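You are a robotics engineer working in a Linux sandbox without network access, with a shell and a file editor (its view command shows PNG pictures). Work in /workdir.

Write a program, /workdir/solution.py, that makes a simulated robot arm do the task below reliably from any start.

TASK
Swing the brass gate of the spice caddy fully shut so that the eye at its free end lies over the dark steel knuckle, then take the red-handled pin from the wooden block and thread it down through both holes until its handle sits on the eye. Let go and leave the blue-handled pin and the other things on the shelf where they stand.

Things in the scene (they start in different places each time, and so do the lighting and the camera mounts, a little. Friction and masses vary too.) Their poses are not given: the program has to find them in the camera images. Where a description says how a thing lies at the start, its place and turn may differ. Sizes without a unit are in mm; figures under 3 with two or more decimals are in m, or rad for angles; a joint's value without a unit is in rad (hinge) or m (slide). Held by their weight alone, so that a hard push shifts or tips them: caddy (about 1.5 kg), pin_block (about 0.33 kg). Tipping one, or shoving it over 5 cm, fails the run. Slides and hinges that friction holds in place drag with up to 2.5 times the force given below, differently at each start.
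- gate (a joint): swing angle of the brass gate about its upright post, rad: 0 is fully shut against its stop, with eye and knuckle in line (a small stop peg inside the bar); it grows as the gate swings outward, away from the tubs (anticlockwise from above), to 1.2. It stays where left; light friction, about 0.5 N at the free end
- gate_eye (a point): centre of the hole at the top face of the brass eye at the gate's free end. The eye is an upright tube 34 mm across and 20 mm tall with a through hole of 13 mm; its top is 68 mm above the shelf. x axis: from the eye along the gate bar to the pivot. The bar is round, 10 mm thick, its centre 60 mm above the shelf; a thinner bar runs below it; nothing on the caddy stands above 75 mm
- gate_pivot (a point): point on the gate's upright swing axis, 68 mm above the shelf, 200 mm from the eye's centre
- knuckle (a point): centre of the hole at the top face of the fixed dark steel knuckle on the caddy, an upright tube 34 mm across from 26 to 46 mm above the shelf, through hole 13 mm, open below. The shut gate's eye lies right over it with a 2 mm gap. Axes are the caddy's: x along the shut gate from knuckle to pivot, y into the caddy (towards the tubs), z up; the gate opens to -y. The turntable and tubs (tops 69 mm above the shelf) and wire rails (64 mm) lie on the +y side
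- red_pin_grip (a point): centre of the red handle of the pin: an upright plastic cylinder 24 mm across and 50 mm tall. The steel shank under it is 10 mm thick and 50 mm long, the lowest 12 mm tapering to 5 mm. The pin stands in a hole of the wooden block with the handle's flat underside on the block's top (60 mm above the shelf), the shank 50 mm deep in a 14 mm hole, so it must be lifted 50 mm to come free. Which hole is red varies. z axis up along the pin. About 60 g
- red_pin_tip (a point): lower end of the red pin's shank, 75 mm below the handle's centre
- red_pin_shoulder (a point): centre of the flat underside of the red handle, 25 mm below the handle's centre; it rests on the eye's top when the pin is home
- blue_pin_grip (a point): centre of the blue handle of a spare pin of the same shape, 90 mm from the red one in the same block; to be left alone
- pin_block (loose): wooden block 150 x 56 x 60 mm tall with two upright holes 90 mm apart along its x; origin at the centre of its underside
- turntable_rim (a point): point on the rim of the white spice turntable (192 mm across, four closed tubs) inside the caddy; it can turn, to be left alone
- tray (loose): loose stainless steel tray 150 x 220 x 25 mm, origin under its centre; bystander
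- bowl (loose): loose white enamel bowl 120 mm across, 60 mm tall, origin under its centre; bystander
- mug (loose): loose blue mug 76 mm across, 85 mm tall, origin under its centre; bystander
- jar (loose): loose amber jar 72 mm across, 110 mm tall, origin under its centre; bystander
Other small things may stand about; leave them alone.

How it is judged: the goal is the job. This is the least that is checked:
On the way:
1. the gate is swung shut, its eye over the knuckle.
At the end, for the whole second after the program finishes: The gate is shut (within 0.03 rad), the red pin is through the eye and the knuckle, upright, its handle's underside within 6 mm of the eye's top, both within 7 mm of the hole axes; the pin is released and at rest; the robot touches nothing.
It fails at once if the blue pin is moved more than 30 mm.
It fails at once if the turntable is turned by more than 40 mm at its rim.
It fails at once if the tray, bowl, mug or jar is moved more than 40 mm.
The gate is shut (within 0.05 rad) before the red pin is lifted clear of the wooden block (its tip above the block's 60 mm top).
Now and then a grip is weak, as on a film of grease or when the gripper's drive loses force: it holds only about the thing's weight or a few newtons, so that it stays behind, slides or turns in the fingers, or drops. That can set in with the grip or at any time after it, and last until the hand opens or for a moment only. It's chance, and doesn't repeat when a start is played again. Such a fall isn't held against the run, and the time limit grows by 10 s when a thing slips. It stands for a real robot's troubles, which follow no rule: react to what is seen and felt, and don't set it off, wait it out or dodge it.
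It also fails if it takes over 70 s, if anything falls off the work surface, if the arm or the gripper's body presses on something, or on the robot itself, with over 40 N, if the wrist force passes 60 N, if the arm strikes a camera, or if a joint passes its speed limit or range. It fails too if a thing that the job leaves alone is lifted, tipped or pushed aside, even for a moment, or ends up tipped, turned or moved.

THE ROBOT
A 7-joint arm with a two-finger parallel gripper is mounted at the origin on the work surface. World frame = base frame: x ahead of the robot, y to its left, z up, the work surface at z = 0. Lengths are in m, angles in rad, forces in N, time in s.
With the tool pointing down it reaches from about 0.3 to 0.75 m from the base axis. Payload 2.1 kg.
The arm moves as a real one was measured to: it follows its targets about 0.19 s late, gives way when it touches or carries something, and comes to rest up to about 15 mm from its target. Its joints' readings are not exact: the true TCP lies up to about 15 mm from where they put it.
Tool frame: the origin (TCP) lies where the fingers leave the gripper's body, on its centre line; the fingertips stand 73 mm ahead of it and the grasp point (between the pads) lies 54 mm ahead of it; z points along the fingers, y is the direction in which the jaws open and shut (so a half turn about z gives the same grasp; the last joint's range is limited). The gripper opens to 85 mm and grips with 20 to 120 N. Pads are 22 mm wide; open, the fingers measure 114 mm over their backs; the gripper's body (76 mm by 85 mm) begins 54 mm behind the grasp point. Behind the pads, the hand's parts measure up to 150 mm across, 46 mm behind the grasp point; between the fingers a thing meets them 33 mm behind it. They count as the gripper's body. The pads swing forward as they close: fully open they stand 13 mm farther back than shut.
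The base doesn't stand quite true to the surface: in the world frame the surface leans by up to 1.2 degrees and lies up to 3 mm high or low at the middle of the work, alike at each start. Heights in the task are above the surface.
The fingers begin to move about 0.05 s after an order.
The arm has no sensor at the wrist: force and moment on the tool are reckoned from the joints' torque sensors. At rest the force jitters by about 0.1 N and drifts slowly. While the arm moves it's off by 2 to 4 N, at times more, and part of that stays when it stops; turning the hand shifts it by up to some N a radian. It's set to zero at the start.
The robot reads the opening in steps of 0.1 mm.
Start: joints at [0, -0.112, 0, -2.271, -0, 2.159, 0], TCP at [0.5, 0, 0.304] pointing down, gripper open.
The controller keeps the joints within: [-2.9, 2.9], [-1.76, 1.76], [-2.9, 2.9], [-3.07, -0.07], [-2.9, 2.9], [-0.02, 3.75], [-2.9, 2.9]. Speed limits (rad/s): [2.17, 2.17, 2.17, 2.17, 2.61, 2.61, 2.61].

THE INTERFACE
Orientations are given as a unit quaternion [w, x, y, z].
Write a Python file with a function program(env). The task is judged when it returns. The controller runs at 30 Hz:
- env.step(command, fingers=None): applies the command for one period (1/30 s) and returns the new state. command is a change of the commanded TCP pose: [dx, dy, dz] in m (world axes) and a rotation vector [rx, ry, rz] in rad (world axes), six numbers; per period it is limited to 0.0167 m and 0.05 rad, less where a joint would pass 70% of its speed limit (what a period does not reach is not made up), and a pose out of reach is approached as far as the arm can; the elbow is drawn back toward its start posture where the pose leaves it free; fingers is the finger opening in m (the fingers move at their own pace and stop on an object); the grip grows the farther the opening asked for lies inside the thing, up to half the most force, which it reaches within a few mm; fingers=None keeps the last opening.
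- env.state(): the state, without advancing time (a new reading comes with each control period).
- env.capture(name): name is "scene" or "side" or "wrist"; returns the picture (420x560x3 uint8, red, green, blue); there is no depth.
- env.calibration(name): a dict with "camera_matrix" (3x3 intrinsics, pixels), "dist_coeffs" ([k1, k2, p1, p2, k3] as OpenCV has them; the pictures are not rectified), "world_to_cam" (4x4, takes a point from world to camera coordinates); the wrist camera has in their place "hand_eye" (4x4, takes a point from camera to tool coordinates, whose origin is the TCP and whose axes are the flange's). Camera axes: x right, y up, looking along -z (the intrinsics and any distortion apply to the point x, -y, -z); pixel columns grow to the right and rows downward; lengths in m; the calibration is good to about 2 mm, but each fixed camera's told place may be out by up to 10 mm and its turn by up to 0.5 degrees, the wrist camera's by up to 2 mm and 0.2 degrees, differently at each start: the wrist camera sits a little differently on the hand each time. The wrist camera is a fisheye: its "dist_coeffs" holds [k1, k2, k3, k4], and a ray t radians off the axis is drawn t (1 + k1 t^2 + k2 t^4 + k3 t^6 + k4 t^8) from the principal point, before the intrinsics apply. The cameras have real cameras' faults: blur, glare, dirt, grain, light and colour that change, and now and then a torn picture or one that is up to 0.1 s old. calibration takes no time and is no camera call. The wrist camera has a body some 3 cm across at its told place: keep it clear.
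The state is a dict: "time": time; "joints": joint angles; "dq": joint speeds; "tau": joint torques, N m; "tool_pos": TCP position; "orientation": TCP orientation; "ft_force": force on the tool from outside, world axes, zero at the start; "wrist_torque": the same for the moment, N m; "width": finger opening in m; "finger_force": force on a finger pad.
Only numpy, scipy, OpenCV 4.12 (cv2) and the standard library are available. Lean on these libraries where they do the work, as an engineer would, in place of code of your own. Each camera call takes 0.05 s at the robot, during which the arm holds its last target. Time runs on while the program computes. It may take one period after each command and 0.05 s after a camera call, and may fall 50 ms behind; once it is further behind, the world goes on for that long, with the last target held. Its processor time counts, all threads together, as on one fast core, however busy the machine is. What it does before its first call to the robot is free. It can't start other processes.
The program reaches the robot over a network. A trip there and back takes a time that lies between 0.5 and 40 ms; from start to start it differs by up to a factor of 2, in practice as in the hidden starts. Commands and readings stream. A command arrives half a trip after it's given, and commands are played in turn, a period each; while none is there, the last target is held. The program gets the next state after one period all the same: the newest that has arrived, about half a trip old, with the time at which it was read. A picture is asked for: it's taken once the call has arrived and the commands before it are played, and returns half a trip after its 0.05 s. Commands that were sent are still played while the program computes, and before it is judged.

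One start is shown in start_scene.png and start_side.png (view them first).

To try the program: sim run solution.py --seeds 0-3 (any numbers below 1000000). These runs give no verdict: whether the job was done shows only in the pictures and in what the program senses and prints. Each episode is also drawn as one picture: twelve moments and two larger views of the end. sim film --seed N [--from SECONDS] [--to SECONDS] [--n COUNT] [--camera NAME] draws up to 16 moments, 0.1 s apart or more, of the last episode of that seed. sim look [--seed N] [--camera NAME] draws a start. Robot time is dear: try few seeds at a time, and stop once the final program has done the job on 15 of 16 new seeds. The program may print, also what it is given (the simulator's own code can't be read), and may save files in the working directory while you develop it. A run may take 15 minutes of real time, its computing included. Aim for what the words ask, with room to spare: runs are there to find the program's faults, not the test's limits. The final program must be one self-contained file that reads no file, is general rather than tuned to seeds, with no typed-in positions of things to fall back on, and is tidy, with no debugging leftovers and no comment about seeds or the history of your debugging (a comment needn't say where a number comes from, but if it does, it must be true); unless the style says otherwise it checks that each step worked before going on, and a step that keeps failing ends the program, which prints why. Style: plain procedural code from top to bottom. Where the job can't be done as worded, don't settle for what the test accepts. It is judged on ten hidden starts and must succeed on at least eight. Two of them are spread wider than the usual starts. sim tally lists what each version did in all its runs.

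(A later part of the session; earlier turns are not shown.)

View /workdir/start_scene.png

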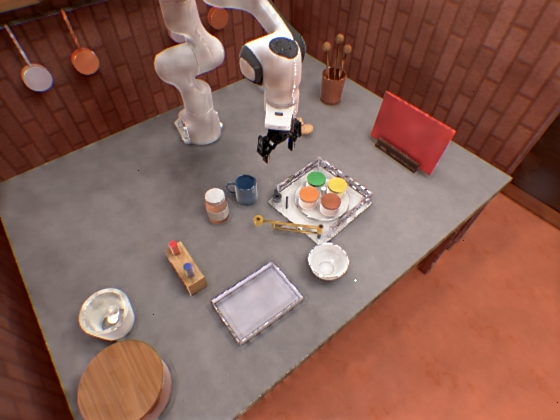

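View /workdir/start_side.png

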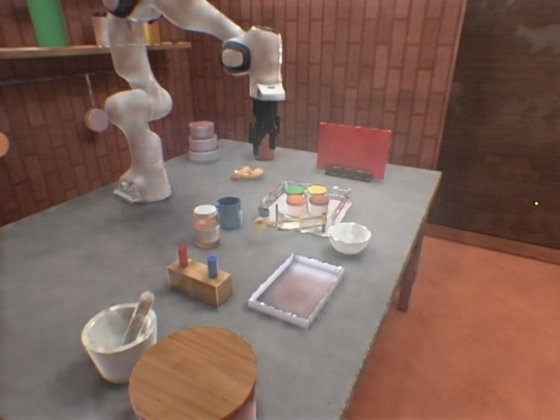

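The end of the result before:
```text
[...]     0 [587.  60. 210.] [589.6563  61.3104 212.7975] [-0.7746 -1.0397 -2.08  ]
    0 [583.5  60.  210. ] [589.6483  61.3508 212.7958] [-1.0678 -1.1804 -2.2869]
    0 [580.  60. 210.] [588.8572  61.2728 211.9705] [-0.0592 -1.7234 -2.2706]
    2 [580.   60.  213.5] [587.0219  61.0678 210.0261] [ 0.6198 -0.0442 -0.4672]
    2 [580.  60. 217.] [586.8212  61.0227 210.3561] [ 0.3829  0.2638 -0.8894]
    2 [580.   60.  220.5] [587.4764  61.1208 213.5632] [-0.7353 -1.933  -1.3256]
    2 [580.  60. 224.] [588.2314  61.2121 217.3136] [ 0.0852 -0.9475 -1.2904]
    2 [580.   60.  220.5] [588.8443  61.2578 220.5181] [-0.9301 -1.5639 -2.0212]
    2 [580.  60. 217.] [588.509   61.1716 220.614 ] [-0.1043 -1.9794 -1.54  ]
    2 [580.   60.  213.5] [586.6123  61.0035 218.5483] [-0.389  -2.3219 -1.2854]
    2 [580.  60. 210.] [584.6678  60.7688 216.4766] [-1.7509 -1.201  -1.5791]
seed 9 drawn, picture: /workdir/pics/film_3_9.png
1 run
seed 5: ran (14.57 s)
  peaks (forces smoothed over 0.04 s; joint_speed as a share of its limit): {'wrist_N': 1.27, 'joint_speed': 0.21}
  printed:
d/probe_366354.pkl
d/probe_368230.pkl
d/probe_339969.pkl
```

```bash
cd /workdir; cat > v.py <<'E'
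import numpy as np, cv2, pickle, glob
from scipy.spatial.transform import Rotation as Rot
def cam(cal,s):
    T=np.eye(4); T[:3,:3]=Rot.from_quat(s['orientation'],scalar_first=True).as_matrix(); T[:3,3]=s['tool_pos']
    return T@cal['hand_eye']@np.diag([1,-1,-1,1])
def proj(cal,T,P):
    q=(P-T[:3,3])@T[:3,:3]; r=np.hypot(q[...,0],q[...,1])+1e-9; t=np.arctan2(r,q[...,2]); k=cal['dist_coeffs']; K=cal['camera_matrix']
    d=t*(1+k[0]*t**2+k[1]*t**4+k[2]*t**6+k[3]*t**8)/r
    return np.stack([K[0,0]*q[...,0]*d+K[0,2],K[1,1]*q[...,1]*d+K[1,2]],-1).astype(np.float32)
rows=[]
for f in glob.glob('d/probe*.pkl'):
    cal,shots,log=pickle.load(open(f,'rb')); row=[]
    for i,c in ((3,(.48,-.27)),(6,(.55,.08)),(9,(.55,.08)),(12,(.55,.08))):
        n,s,im=shots[i]
        X,Y=np.meshgrid(np.arange(-.22,.22,.001)+c[0],np.arange(-.24,.24,.001)+c[1],indexing='ij')
        m=proj(cal['wrist'],cam(cal['wrist'],s),np.stack([X,Y,X*0+.064],-1))
        row.append(cv2.remap(im,m,None,cv2.INTER_CUBIC)[...,::-1])
    rows.append(np.hstack(row))
cv2.imwrite('m.png',np.vstack(rows))
cv2.imwrite('m2.png',cv2.resize(shots[12][2][...,::-1],None,fx=2.5,fy=2.5,interpolation=cv2.INTER_CUBIC))
E
python v.py
```

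View /workdir/m.png

View /workdir/m2.png

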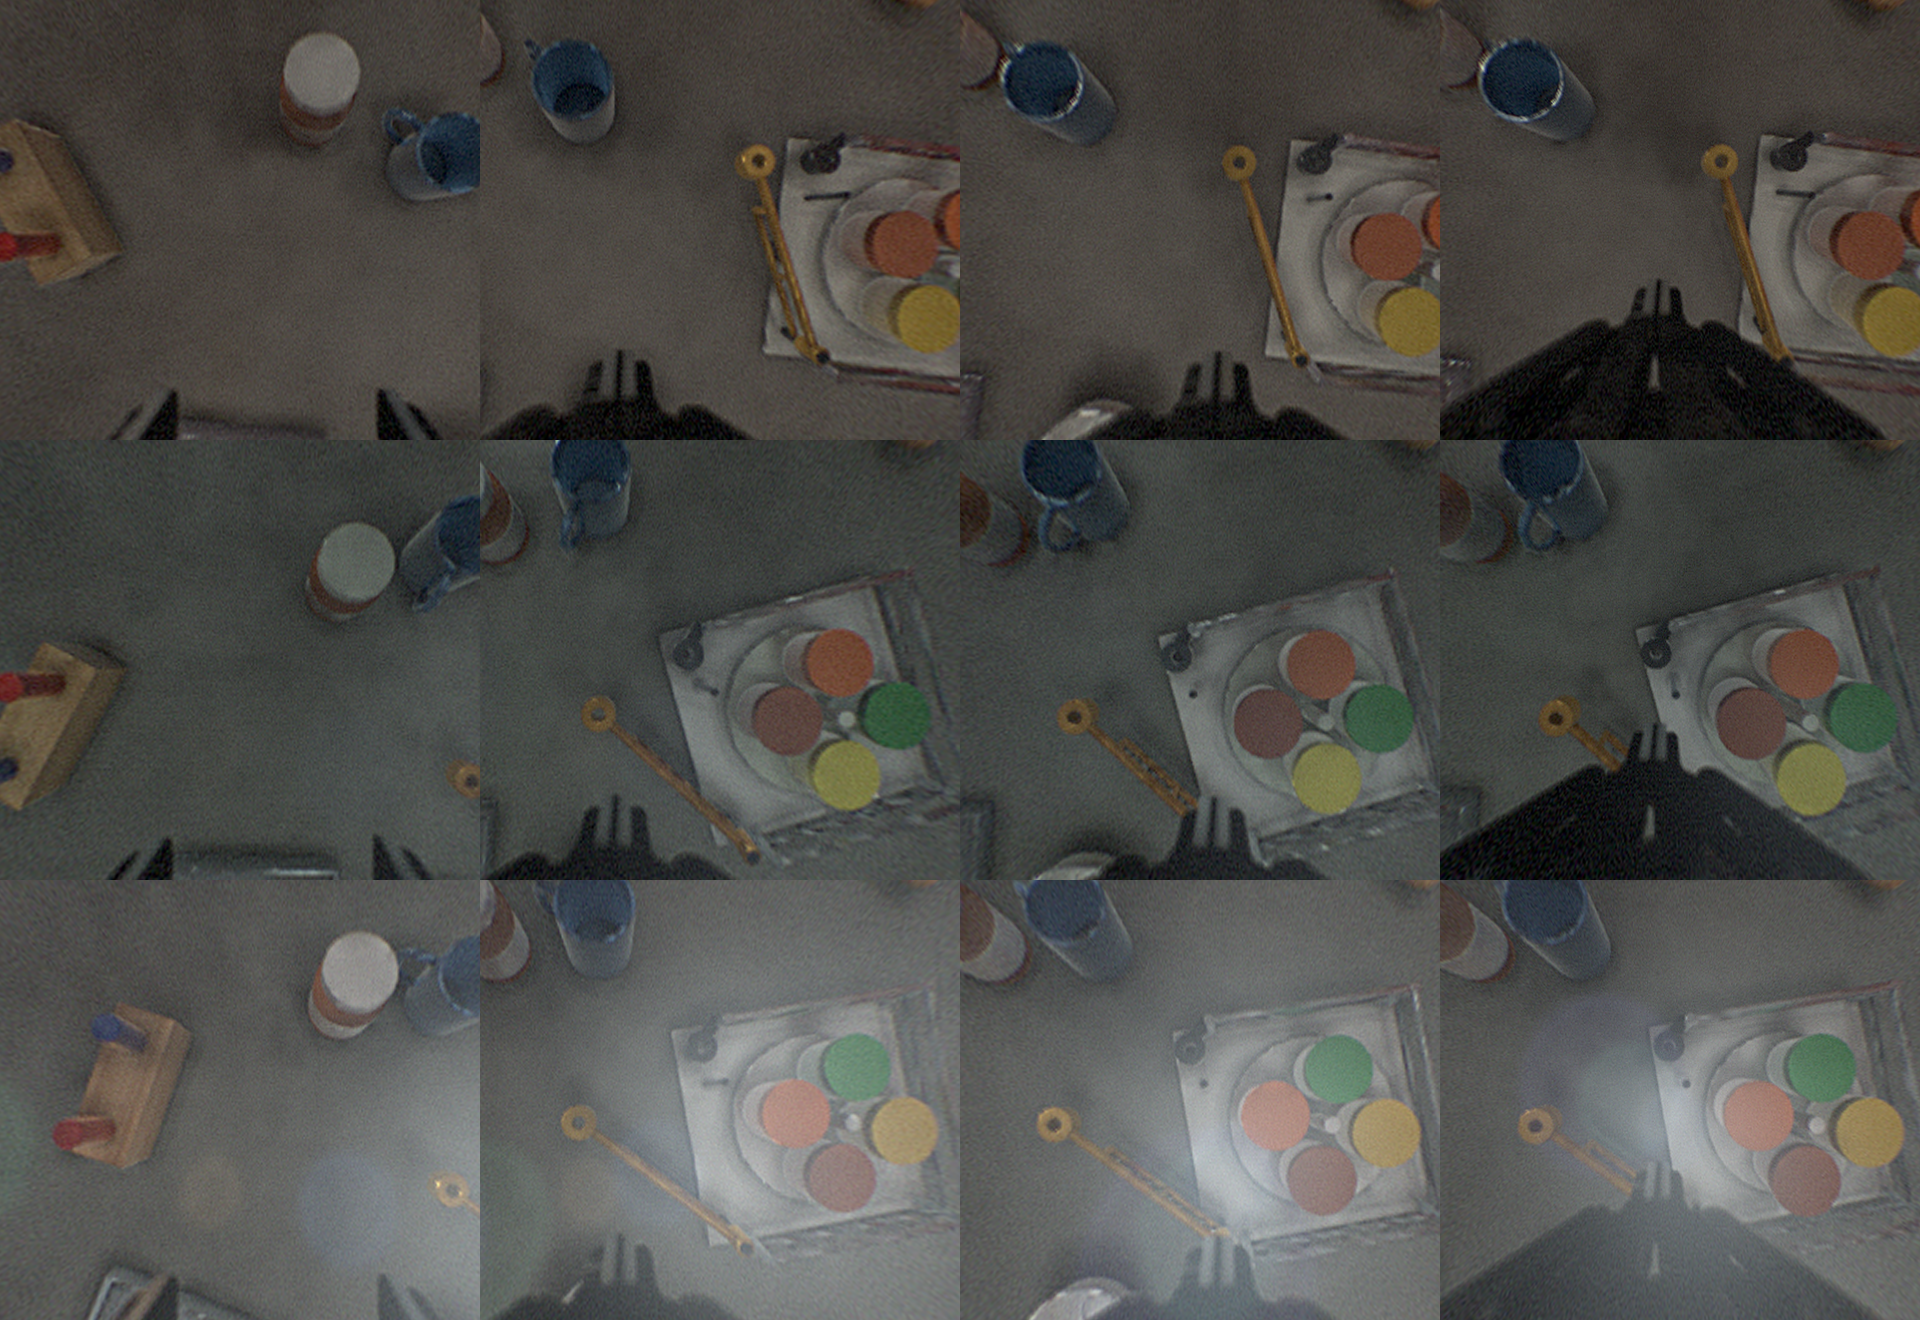

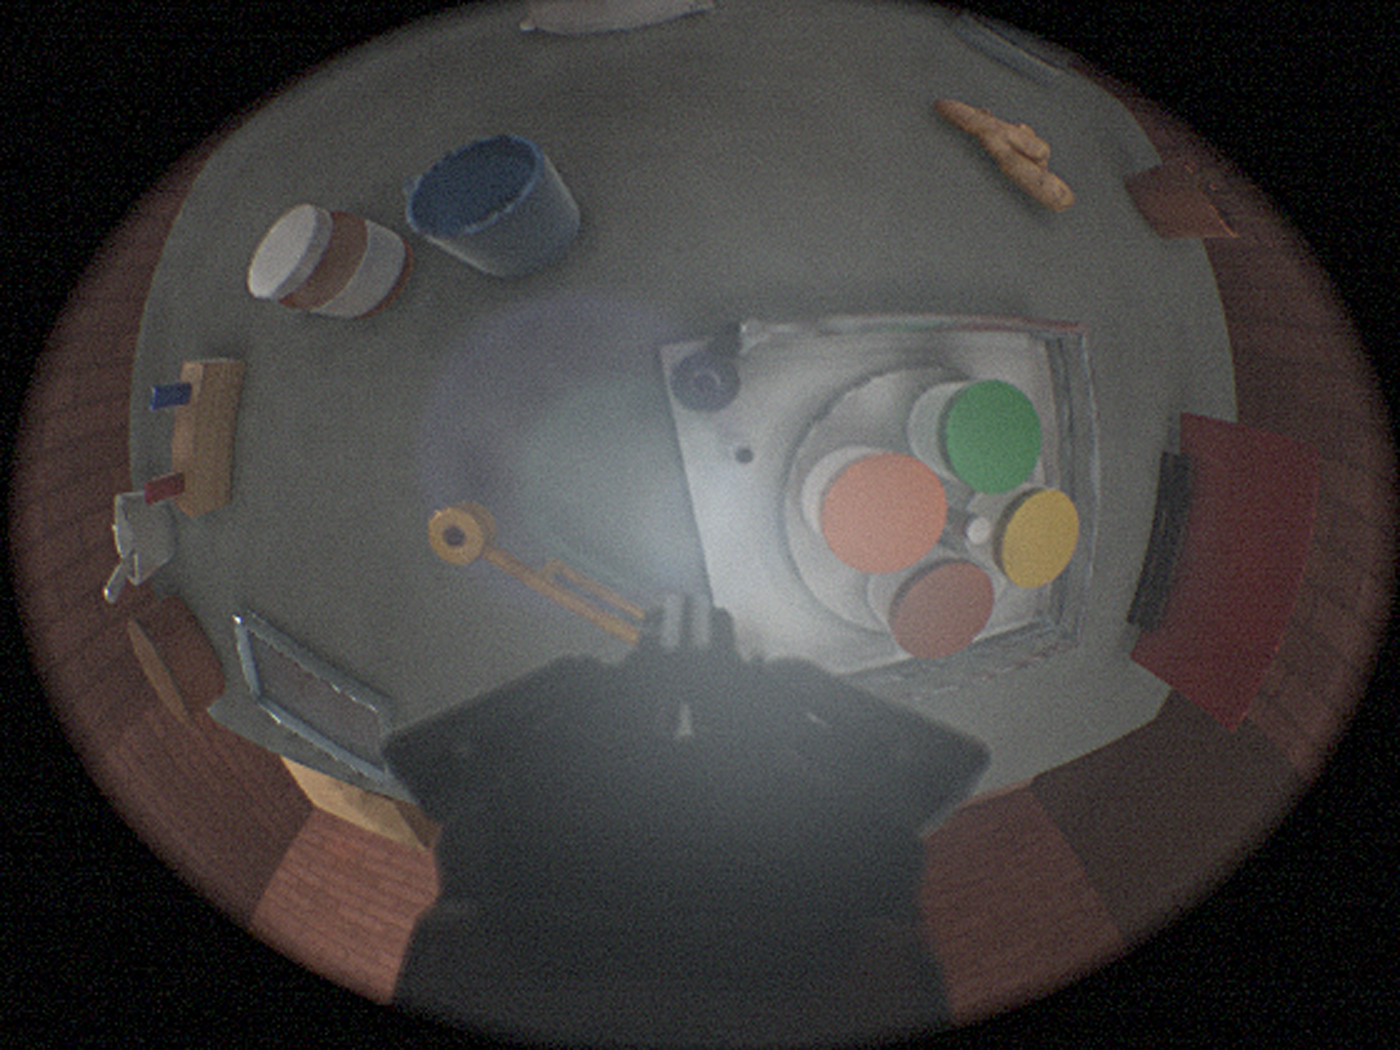

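```bash
cd /workdir; cat > p1.py <<'E'
"""Shut the spice caddy's gate and lock it with the red pin.

The eye, the knuckle and the pin's handle are cylinders of known size. They are
found by colour and measured by fitting their outlines in the wrist pictures.
Lengths are in m, angles in rad, forces in N.
"""
from types import SimpleNamespace

import cv2
import numpy as np
from scipy import ndimage
from scipy.optimize import least_squares
from scipy.spatial.transform import Rotation

cv2.setNumThreads(1)

RATE = 30
LAG_STEPS = 7
UP = np.array([0.0, 0.0, 1.0])

FINGERTIP = 0.073
GRASP_POINT = 0.054

GATE_LENGTH = 0.200
BAR_HEIGHT = 0.060
EYE_TOP = 0.068
KNUCKLE_TOP = 0.046
TUBE_RADIUS = 0.017
TUBE_LENGTH = 0.020
BLOCK_TOP = 0.060
HANDLE_RADIUS = 0.012
HANDLE_LENGTH = 0.050
SHANK_LENGTH = 0.050
PIN_SPACING = 0.090


# ---------------------------------------------------------------- geometry

def unit(v):
    return v / (np.linalg.norm(v, axis=-1, keepdims=True) + 1e-12)


def heading(angle):
    """Level unit vector(s) at the given angle from the world's x axis."""
    return np.stack([np.cos(angle), np.sin(angle), np.zeros_like(angle)], axis=-1)


def bearing(v):
    return np.arctan2(v[1], v[0])


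def wrap(angle):
    return (angle + np.pi) % (2 * np.pi) - np.pi


def at_height(point, z):
    return np.array([point[0], point[1], z])


def hand_down(yaw):
    """Fingers straight down, the tool's x axis along heading(yaw)."""
    return Rotation.from_euler("xz", [np.pi, yaw])


def tool_pose(state):
    return np.array(state["tool_pos"]), Rotation.from_quat(np.roll(state["orientation"], -1))


# ----------------------------------------------------------------- cameras

def make_view(image, calibration, state):
    """A picture with its lens and its camera's pose (OpenCV axes) in the world."""
    fisheye = "hand_eye" in calibration
    pos, rot = tool_pose(state)
    if fisheye:
        tool = np.eye(4)
        tool[:3, :3], tool[:3, 3] = rot.as_matrix(), pos
        pose = tool @ calibration["hand_eye"]
    else:
        pose = np.linalg.inv(calibration["world_to_cam"])
    return SimpleNamespace(
        image=cv2.GaussianBlur(image.astype(np.float32), (0, 0), 0.7), fisheye=fisheye,
        matrix=np.array(calibration["camera_matrix"]), dist=np.array(calibration["dist_coeffs"]),
        origin=pose[:3, 3], axes=pose[:3, :3] * [1, -1, -1], tool_pos=pos, tool_rot=rot)


def project(view, points):
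    """Pixels of world points (an array of any shape ending in 3)."""
    local = ((points - view.origin) @ view.axes).reshape(-1, 1, 3)
    lens = cv2.fisheye if view.fisheye else cv2
    pixels = lens.projectPoints(local, np.zeros(3), np.zeros(3), view.matrix, view.dist)[0]
    return pixels.reshape(np.shape(points)[:-1] + (2,))


def rays(view, pixels):
    """World directions in which the given pixels look."""
    lens = cv2.fisheye if view.fisheye else cv2
    flat = lens.undistortPoints(np.array(pixels, float).reshape(-1, 1, 2), view.matrix, view.dist)
    local = np.c_[flat.reshape(-1, 2), np.ones(len(flat))]
    return unit(local @ view.axes.T).reshape(np.shape(pixels)[:-1] + (3,))


def sample(picture, pixels):
    """Values of a picture at a 2-D array of pixel positions."""
    return cv2.remap(picture, pixels.astype(np.float32), None, cv2.INTER_LINEAR,
                     borderMode=cv2.BORDER_REPLICATE)


def brassness(image):
    return np.minimum(image[..., 0], image[..., 1]) - image[..., 2]


def darkness(image):
    return -image.mean(axis=-1)


def redness(image):
    red, green, blue = np.moveaxis(image, -1, 0)
    return red - green - 1.5 * np.maximum(green - blue, 0)


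def blueness(image):
    return image[..., 2] - np.maximum(image[..., 0], image[..., 1])


# -------------------------------------------------------- cylinder fitting

def outline(view, top, axis, radius, length):
    """Points on a cylinder's outline and their outward normals in the picture.

    The cylinder reaches from the centre of its top face back along its axis.
    """
    to_camera = view.origin - top
    along = to_camera @ axis
    near = unit(to_camera - along * axis)
    side = np.cross(axis, near)
    graze = np.arccos(min(1.0, radius / max(to_camera @ near, 1e-6)))
    angles = np.linspace(-np.pi, np.pi, 48, endpoint=False)
    spokes = np.outer(np.cos(angles), near) + np.outer(np.sin(angles), side)
    points, tangents = [], []
    for depth, face_seen in ((0.0, along > 0), (length, along < -length)):
        rim = spokes[(np.abs(angles) < graze) != face_seen]
        points.append(top - depth * axis + radius * rim)
        tangents.append(np.cross(axis, rim))
    if graze > 0.5:
        depths = np.arange(0.003, length, 0.004)
        for angle in (-graze, graze):
            spoke = np.cos(angle) * near + np.sin(angle) * side
            points.append(top + radius * spoke - np.outer(depths, axis))
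            tangents.append(np.tile(axis, (len(depths), 1)))
    points, tangents = np.vstack(points), np.vstack(tangents)
    pixels = project(view, points)
    normals = unit(project(view, points + 1e-4 * tangents) - pixels)[:, ::-1] * [1, -1]
    outward = pixels - project(view, top - axis * length / 2)
    return points, normals * np.sign((normals * outward).sum(axis=1))[:, None]


def find_edges(picture, pixels, normals, reach):
    """Where the picture falls most steeply along each normal, and by how much."""
    steps = np.arange(-reach, reach + 0.01, 0.2)
    profiles = sample(picture, pixels[:, None] + steps[:, None] * normals[:, None])
    fall = -ndimage.gaussian_filter1d(profiles, 3, axis=1, order=1, mode="nearest") / 0.2
    return pixels + steps[fall.argmax(axis=1), None] * normals, fall.max(axis=1)


def fit_cylinder(views, colour, top, radius, length, axis=UP, height_slack=0.01, axis_slack=1e-4):
    """Refine a cylinder's pose. Returns its top, its axis and the share of the outline seen."""
    pictures = [colour(view.image) for view in views]
    first_height, first_axis = top[2], axis
    for reach in (7, 5, 3, 2.4):
        matches = []
        for view, picture in zip(views, pictures):
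            points, normals = outline(view, top, axis, radius, length)
            edges, fall = find_edges(picture, project(view, points), normals, reach)
            weights = np.clip(fall / max(np.percentile(fall, 60), 3.0), 0, 1)
            matches.append((view, points - top, normals, edges, weights))

        def misses(x):
            turn = Rotation.from_rotvec(x[3:6])
            return np.concatenate([
                ((project(view, top + x[:3] + turn.apply(arms)) - edges) * normals).sum(axis=1) + x[6]
                for view, arms, normals, edges, _ in matches])

        def residuals(x):
            tilt = axis + np.cross(x[3:6], axis) - first_axis
            return np.r_[weights * misses(x), (top[2] + x[2] - first_height) / height_slack,
                         tilt / axis_slack, 100 * x[3:6] @ axis, 2 * x[6]]

        weights = np.concatenate([match[-1] for match in matches])
        clear = weights > 0.4
        x = np.zeros(7)
        for _ in range(2):
            x = least_squares(residuals, x, method="lm", max_nfev=20).x
            weights = weights / np.sqrt(1 + (misses(x) / (0.2 * reach)) ** 2)
        seen = np.mean(clear & (np.abs(misses(x)) < 1.2)) * (abs(x[6]) < 2)
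        top, axis = top + x[:3], Rotation.from_rotvec(x[3:6]).apply(axis)
    return top, axis, seen


def fit_tube(views, colour, top, height_slack=0.01):
    """Centre of the top face of the eye or the knuckle, or None if it isn't there."""
    top, _, seen = fit_cylinder(views, colour, top, TUBE_RADIUS, TUBE_LENGTH, height_slack=height_slack)
    return top if seen > 0.45 else None


# --------------------------------------------------------- finding the gate

def ring_values(view, picture, centres, radius):
    """Values of a picture on a level circle about each centre."""
    circle = radius * heading(np.linspace(0, 2 * np.pi, 16, endpoint=False))
    return sample(picture, project(view, centres[:, None] + circle))


def find_bar(view, eye):
    """Bearing of the brass bar that leaves the eye, and how well it stands out."""
    picture = brassness(view.image)
    angles = np.arange(-np.pi, np.pi, 0.01)
    line = eye - (EYE_TOP - BAR_HEIGHT) * UP + heading(angles)[:, None] * np.linspace(0.025, 0.17, 20)[:, None]
    aside = 0.012 * heading(angles + np.pi / 2)[:, None]
    middle, left, right = (sample(picture, project(view, line + k * aside)) for k in (0, 1, -1))
    ridge = np.sort(middle - np.maximum(left, right), axis=1)[:, 2:-4].mean(axis=1)
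    ridge = ndimage.gaussian_filter1d(ridge, 1.5, mode="wrap")
    return angles[ridge.argmax()], ridge.max()


def find_eye(view, middle, span):
    """Rough place of the brass ring with a bar on it, within span of middle, or None."""
    cell = 0.002
    steps = np.arange(-span - 0.03, span + 0.03, cell)
    grid = middle + np.stack(np.meshgrid(steps, steps, [0.0], indexing="ij"), axis=-1)[:, :, 0]
    plan = sample(brassness(view.image), project(view, grid))
    distance = cell * np.hypot(*np.mgrid[-14:15, -14:15])
    ring = ((distance > 0.006) & (distance < TUBE_RADIUS)).astype(np.float32)
    likeness = cv2.matchTemplate(plan, ring, cv2.TM_CCOEFF_NORMED)
    score = np.maximum(likeness, 0) ** 2 * cv2.matchTemplate(plan, ring, cv2.TM_CCOEFF)
    peaks = (score == ndimage.maximum_filter(score, 15)) & (likeness > 0.4)
    best, best_score = None, 0.0
    for row, col in np.argwhere(peaks)[np.argsort(-score[peaks])[:4]]:
        eye = grid[row + 14, col + 14]
        ridge = find_bar(view, eye)[1]
        if ridge > 3 and ridge * score[row, col] > best_score:
            best, best_score = eye, ridge * score[row, col]
    return best


def find_knuckle(view, pivot, gate_bearing):
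    """Rough place of the dark disc on a light floor that lies on the eye's arc."""
    angles, radii = np.meshgrid(gate_bearing - np.arange(0.1, 1.35, 0.01),
                                GATE_LENGTH + np.arange(-0.014, 0.015, 0.002))
    spots = pivot - (EYE_TOP - KNUCKLE_TOP) * UP - radii.reshape(-1, 1) * heading(angles.ravel())
    light = view.image.max(axis=-1)
    inside = np.percentile(ring_values(view, light, spots, 0.013), 80, axis=1)
    outside = np.percentile(ring_values(view, light, spots, 0.022), [30, 50, 70], axis=1).mean(axis=0)
    return spots[np.argmax(outside - inside)]
E
cat > t1.py <<'E'
from p1 import *
import pickle,glob,time
np.set_printoptions(precision=4,suppress=True,linewidth=150)
for f in glob.glob('d/probe*.pkl'):
    cal,shots,log=pickle.load(open(f,'rb'))
    V=[make_view(np.median([s[2] for s in shots[i:i+3]],0),cal['wrist'],shots[i][1]) for i in (6,9,12)]
    for v in V:
        t=time.time(); e=find_eye(v,at_height(v.origin,EYE_TOP),.25); t1=time.time(); b,r=find_bar(v,e)
        k=find_knuckle(v,e+.2*heading(b),b); t2=time.time()
        print(e,round(b,2),r,k,fit_cylinder([v],brassness,e,.017,.02,height_slack=.001)[::2],fit_cylinder([v],darkness,k,.017,.02,height_slack=.001)[::2],np.array([t1-t,t2-t1,time.time()-t2]))
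    for W in (V[:2],V[1:],V): print(fit_cylinder(W,brassness,e,.017,.02)[::2],fit_cylinder(W,darkness,k,.017,.02)[::2])
T=[]
for i in range(24):
    im=cv2.imread(f'd/look_w{i}.png'); v=make_view(im[...,::-1],cal['wrist'],shots[2][1])
    e=find_eye(v,np.array([.52,0,.068]),.25)
    if e is not None:
        b,r=find_bar(v,e); k=find_knuckle(v,e+.2*heading(b),b)
        print(i,round(r),fit_cylinder([v],brassness,e,.017,.02)[2],fit_cylinder([v],darkness,k,.017,.02)[2])
        for p in (e,k,e+.2*heading(b)): cv2.circle(im,tuple(project(v,p).round().astype(int)),3,(0,0,255),-1)
    T.append(im[130:330,160:460])
cv2.imwrite('m.png',np.vstack([np.hstack(T[i:i+6]) for i in range(0,24,6)]))
E
python t1.py; python -c "import scipy;print(scipy.__version__)"
```

View /workdir/m.png

```text
[0.4923 0.1156 0.068 ] 0.33 11.864148 [0.4843 0.1963 0.046 ] (array([0.4915, 0.1165, 0.0679]), np.float64(0.9827586206896551)) (array([0.485 , 0.1985, 0.0459]), np.float64(0.896551724137931)) [0.0626 0.0358 0.091 ]
[0.493  0.1179 0.068 ] 0.31 28.718979 [0.4868 0.2007 0.046 ] (array([0.4925, 0.1189, 0.0679]), np.float64(0.9482758620689655)) (array([0.4861, 0.2022, 0.0459]), np.float64(0.8620689655172413)) [0.0543 0.0287 0.074 ]
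[0.4919 0.1188 0.068 ] 0.31 23.125725 [0.4857 0.2015 0.046 ] (array([0.4913, 0.1199, 0.0679]), np.float64(0.9655172413793104)) (array([0.4846, 0.2031, 0.0459]), np.float64(0.8103448275862069)) [0.0362 0.0264 0.0774]
(array([0.491 , 0.1193, 0.0616]), np.float64(0.9482758620689655)) (array([0.4838, 0.206 , 0.0351]), np.float64(0.8793103448275862))
(array([0.4919, 0.1192, 0.0692]), np.float64(0.9482758620689655)) (array([0.4849, 0.2038, 0.0442]), np.float64(0.8103448275862069))
(array([0.4912, 0.1198, 0.0632]), np.float64(0.9080459770114943)) (array([0.484 , 0.2061, 0.0378]), np.float64(0.8390804597701149))
[ 0.6023 -0.0424  0.068 ] 0.83 19.546843 [0.5466 0.0525 0.046 ] (array([ 0.6042, -0.0418,  0.068 ]), np.float64(0.9655172413793104)) (array([0.5451, 0.0532, 0.0459]), np.float64(0.8620689655172413)) [0.0515 0.0307 0.0797]
[ 0.605 -0.044  0.068] 0.8 9.104858 [0.5473 0.0554 0.046 ] (array([ 0.6065, -0.0437,  0.068 ]), np.float64(0.9137931034482759)) (array([0.5481, 0.0515, 0.0459]), np.float64(0.6724137931034483)) [0.059  0.039  0.1401]
[ 0.6059 -0.0412  0.068 ] 0.78 4.9644 [0.5453 0.0541 0.046 ] (array([ 0.607 , -0.0421,  0.068 ]), np.float64(0.9310344827586207)) (array([0.5469, 0.0546, 0.0459]), np.float64(0.8793103448275862)) [0.0507 0.0286 0.0749]
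(array([ 0.6044, -0.0417,  0.0722]), np.float64(0.9224137931034483)) (array([0.5465, 0.0528, 0.0483]), np.float64(0.7413793103448276))
(array([ 0.6063, -0.042 ,  0.0695]), np.float64(0.896551724137931)) (array([0.5469, 0.0541, 0.0478]), np.float64(0.6896551724137931))
(array([ 0.6052, -0.0415,  0.0707]), np.float64(0.9137931034482759)) (array([0.5466, 0.0541, 0.0467]), np.float64(0.735632183908046))
[ 0.5724 -0.0603  0.068 ] 0.93 21.337996 [0.495  0.0663 0.046 ] (array([ 0.5723, -0.0618,  0.068 ]), np.float64(0.9827586206896551)) (array([0.4936, 0.0667, 0.046 ]), np.float64(0.7758620689655172)) [0.0542 0.0312 0.0834]
[ 0.573  -0.0641  0.068 ] 0.91 10.102233 [0.4976 0.068  0.046 ] (array([ 0.5741, -0.0634,  0.068 ]), np.float64(0.8620689655172413)) (array([0.4951, 0.0665, 0.0459]), np.float64(0.7241379310344828)) [0.0501 0.0298 0.0952]
[ 0.5739 -0.0632  0.068 ] 0.91 8.351961 [0.4921 0.0722 0.046 ] (array([ 0.5749, -0.0624,  0.068 ]), np.float64(0.8620689655172413)) (array([0.4948, 0.0689, 0.046 ]), np.float64(0.8333333333333334)) [0.0466 0.0294 0.0811]
(array([ 0.5727, -0.0615,  0.0715]), np.float64(0.9482758620689655)) (array([0.4944, 0.0665, 0.0463]), np.float64(0.7327586206896551))
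(array([ 0.574 , -0.0613,  0.0704]), np.float64(0.8793103448275862)) (array([0.4957, 0.0684, 0.0548]), np.float64(0.7641509433962265))
(array([ 0.5733, -0.0613,  0.0708]), np.float64(0.9252873563218391)) (array([0.4947, 0.0676, 0.0454]), np.float64(0.676829268292683))
0 35 0.9137931034482759 0.7931034482758621
1 8 0.9655172413793104 0.7931034482758621
2 10 0.9827586206896551 0.8103448275862069
3 26 0.9482758620689655 0.7241379310344828
4 23 0.9655172413793104 0.8275862068965517
5 21 0.8448275862068966 0.7758620689655172
6 41 0.9655172413793104 0.7931034482758621
7 22 0.9310344827586207 0.6551724137931034
8 29 0.9310344827586207 0.8103448275862069
9 12 0.9827586206896551 0.6724137931034483
10 66 0.9310344827586207 0.7068965517241379
11 66 0.9482758620689655 0.7586206896551724
12 29 0.9482758620689655 0.8620689655172413
13 51 0.8793103448275862 0.6724137931034483
14 24 0.9482758620689655 0.8275862068965517
15 52 0.9482758620689655 0.8448275862068966
16 25 0.8793103448275862 0.896551724137931
17 27 0.8275862068965517 0.8103448275862069
18 11 0.9655172413793104 0.6896551724137931
19 22 0.9482758620689655 0.6896551724137931
20 19 0.9655172413793104 0.7931034482758621
21 29 0.9655172413793104 0.8620689655172413
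22 29 0.6206896551724138 0.8448275862068966
23 63 0.9655172413793104 0.896551724137931
1.16.1
```

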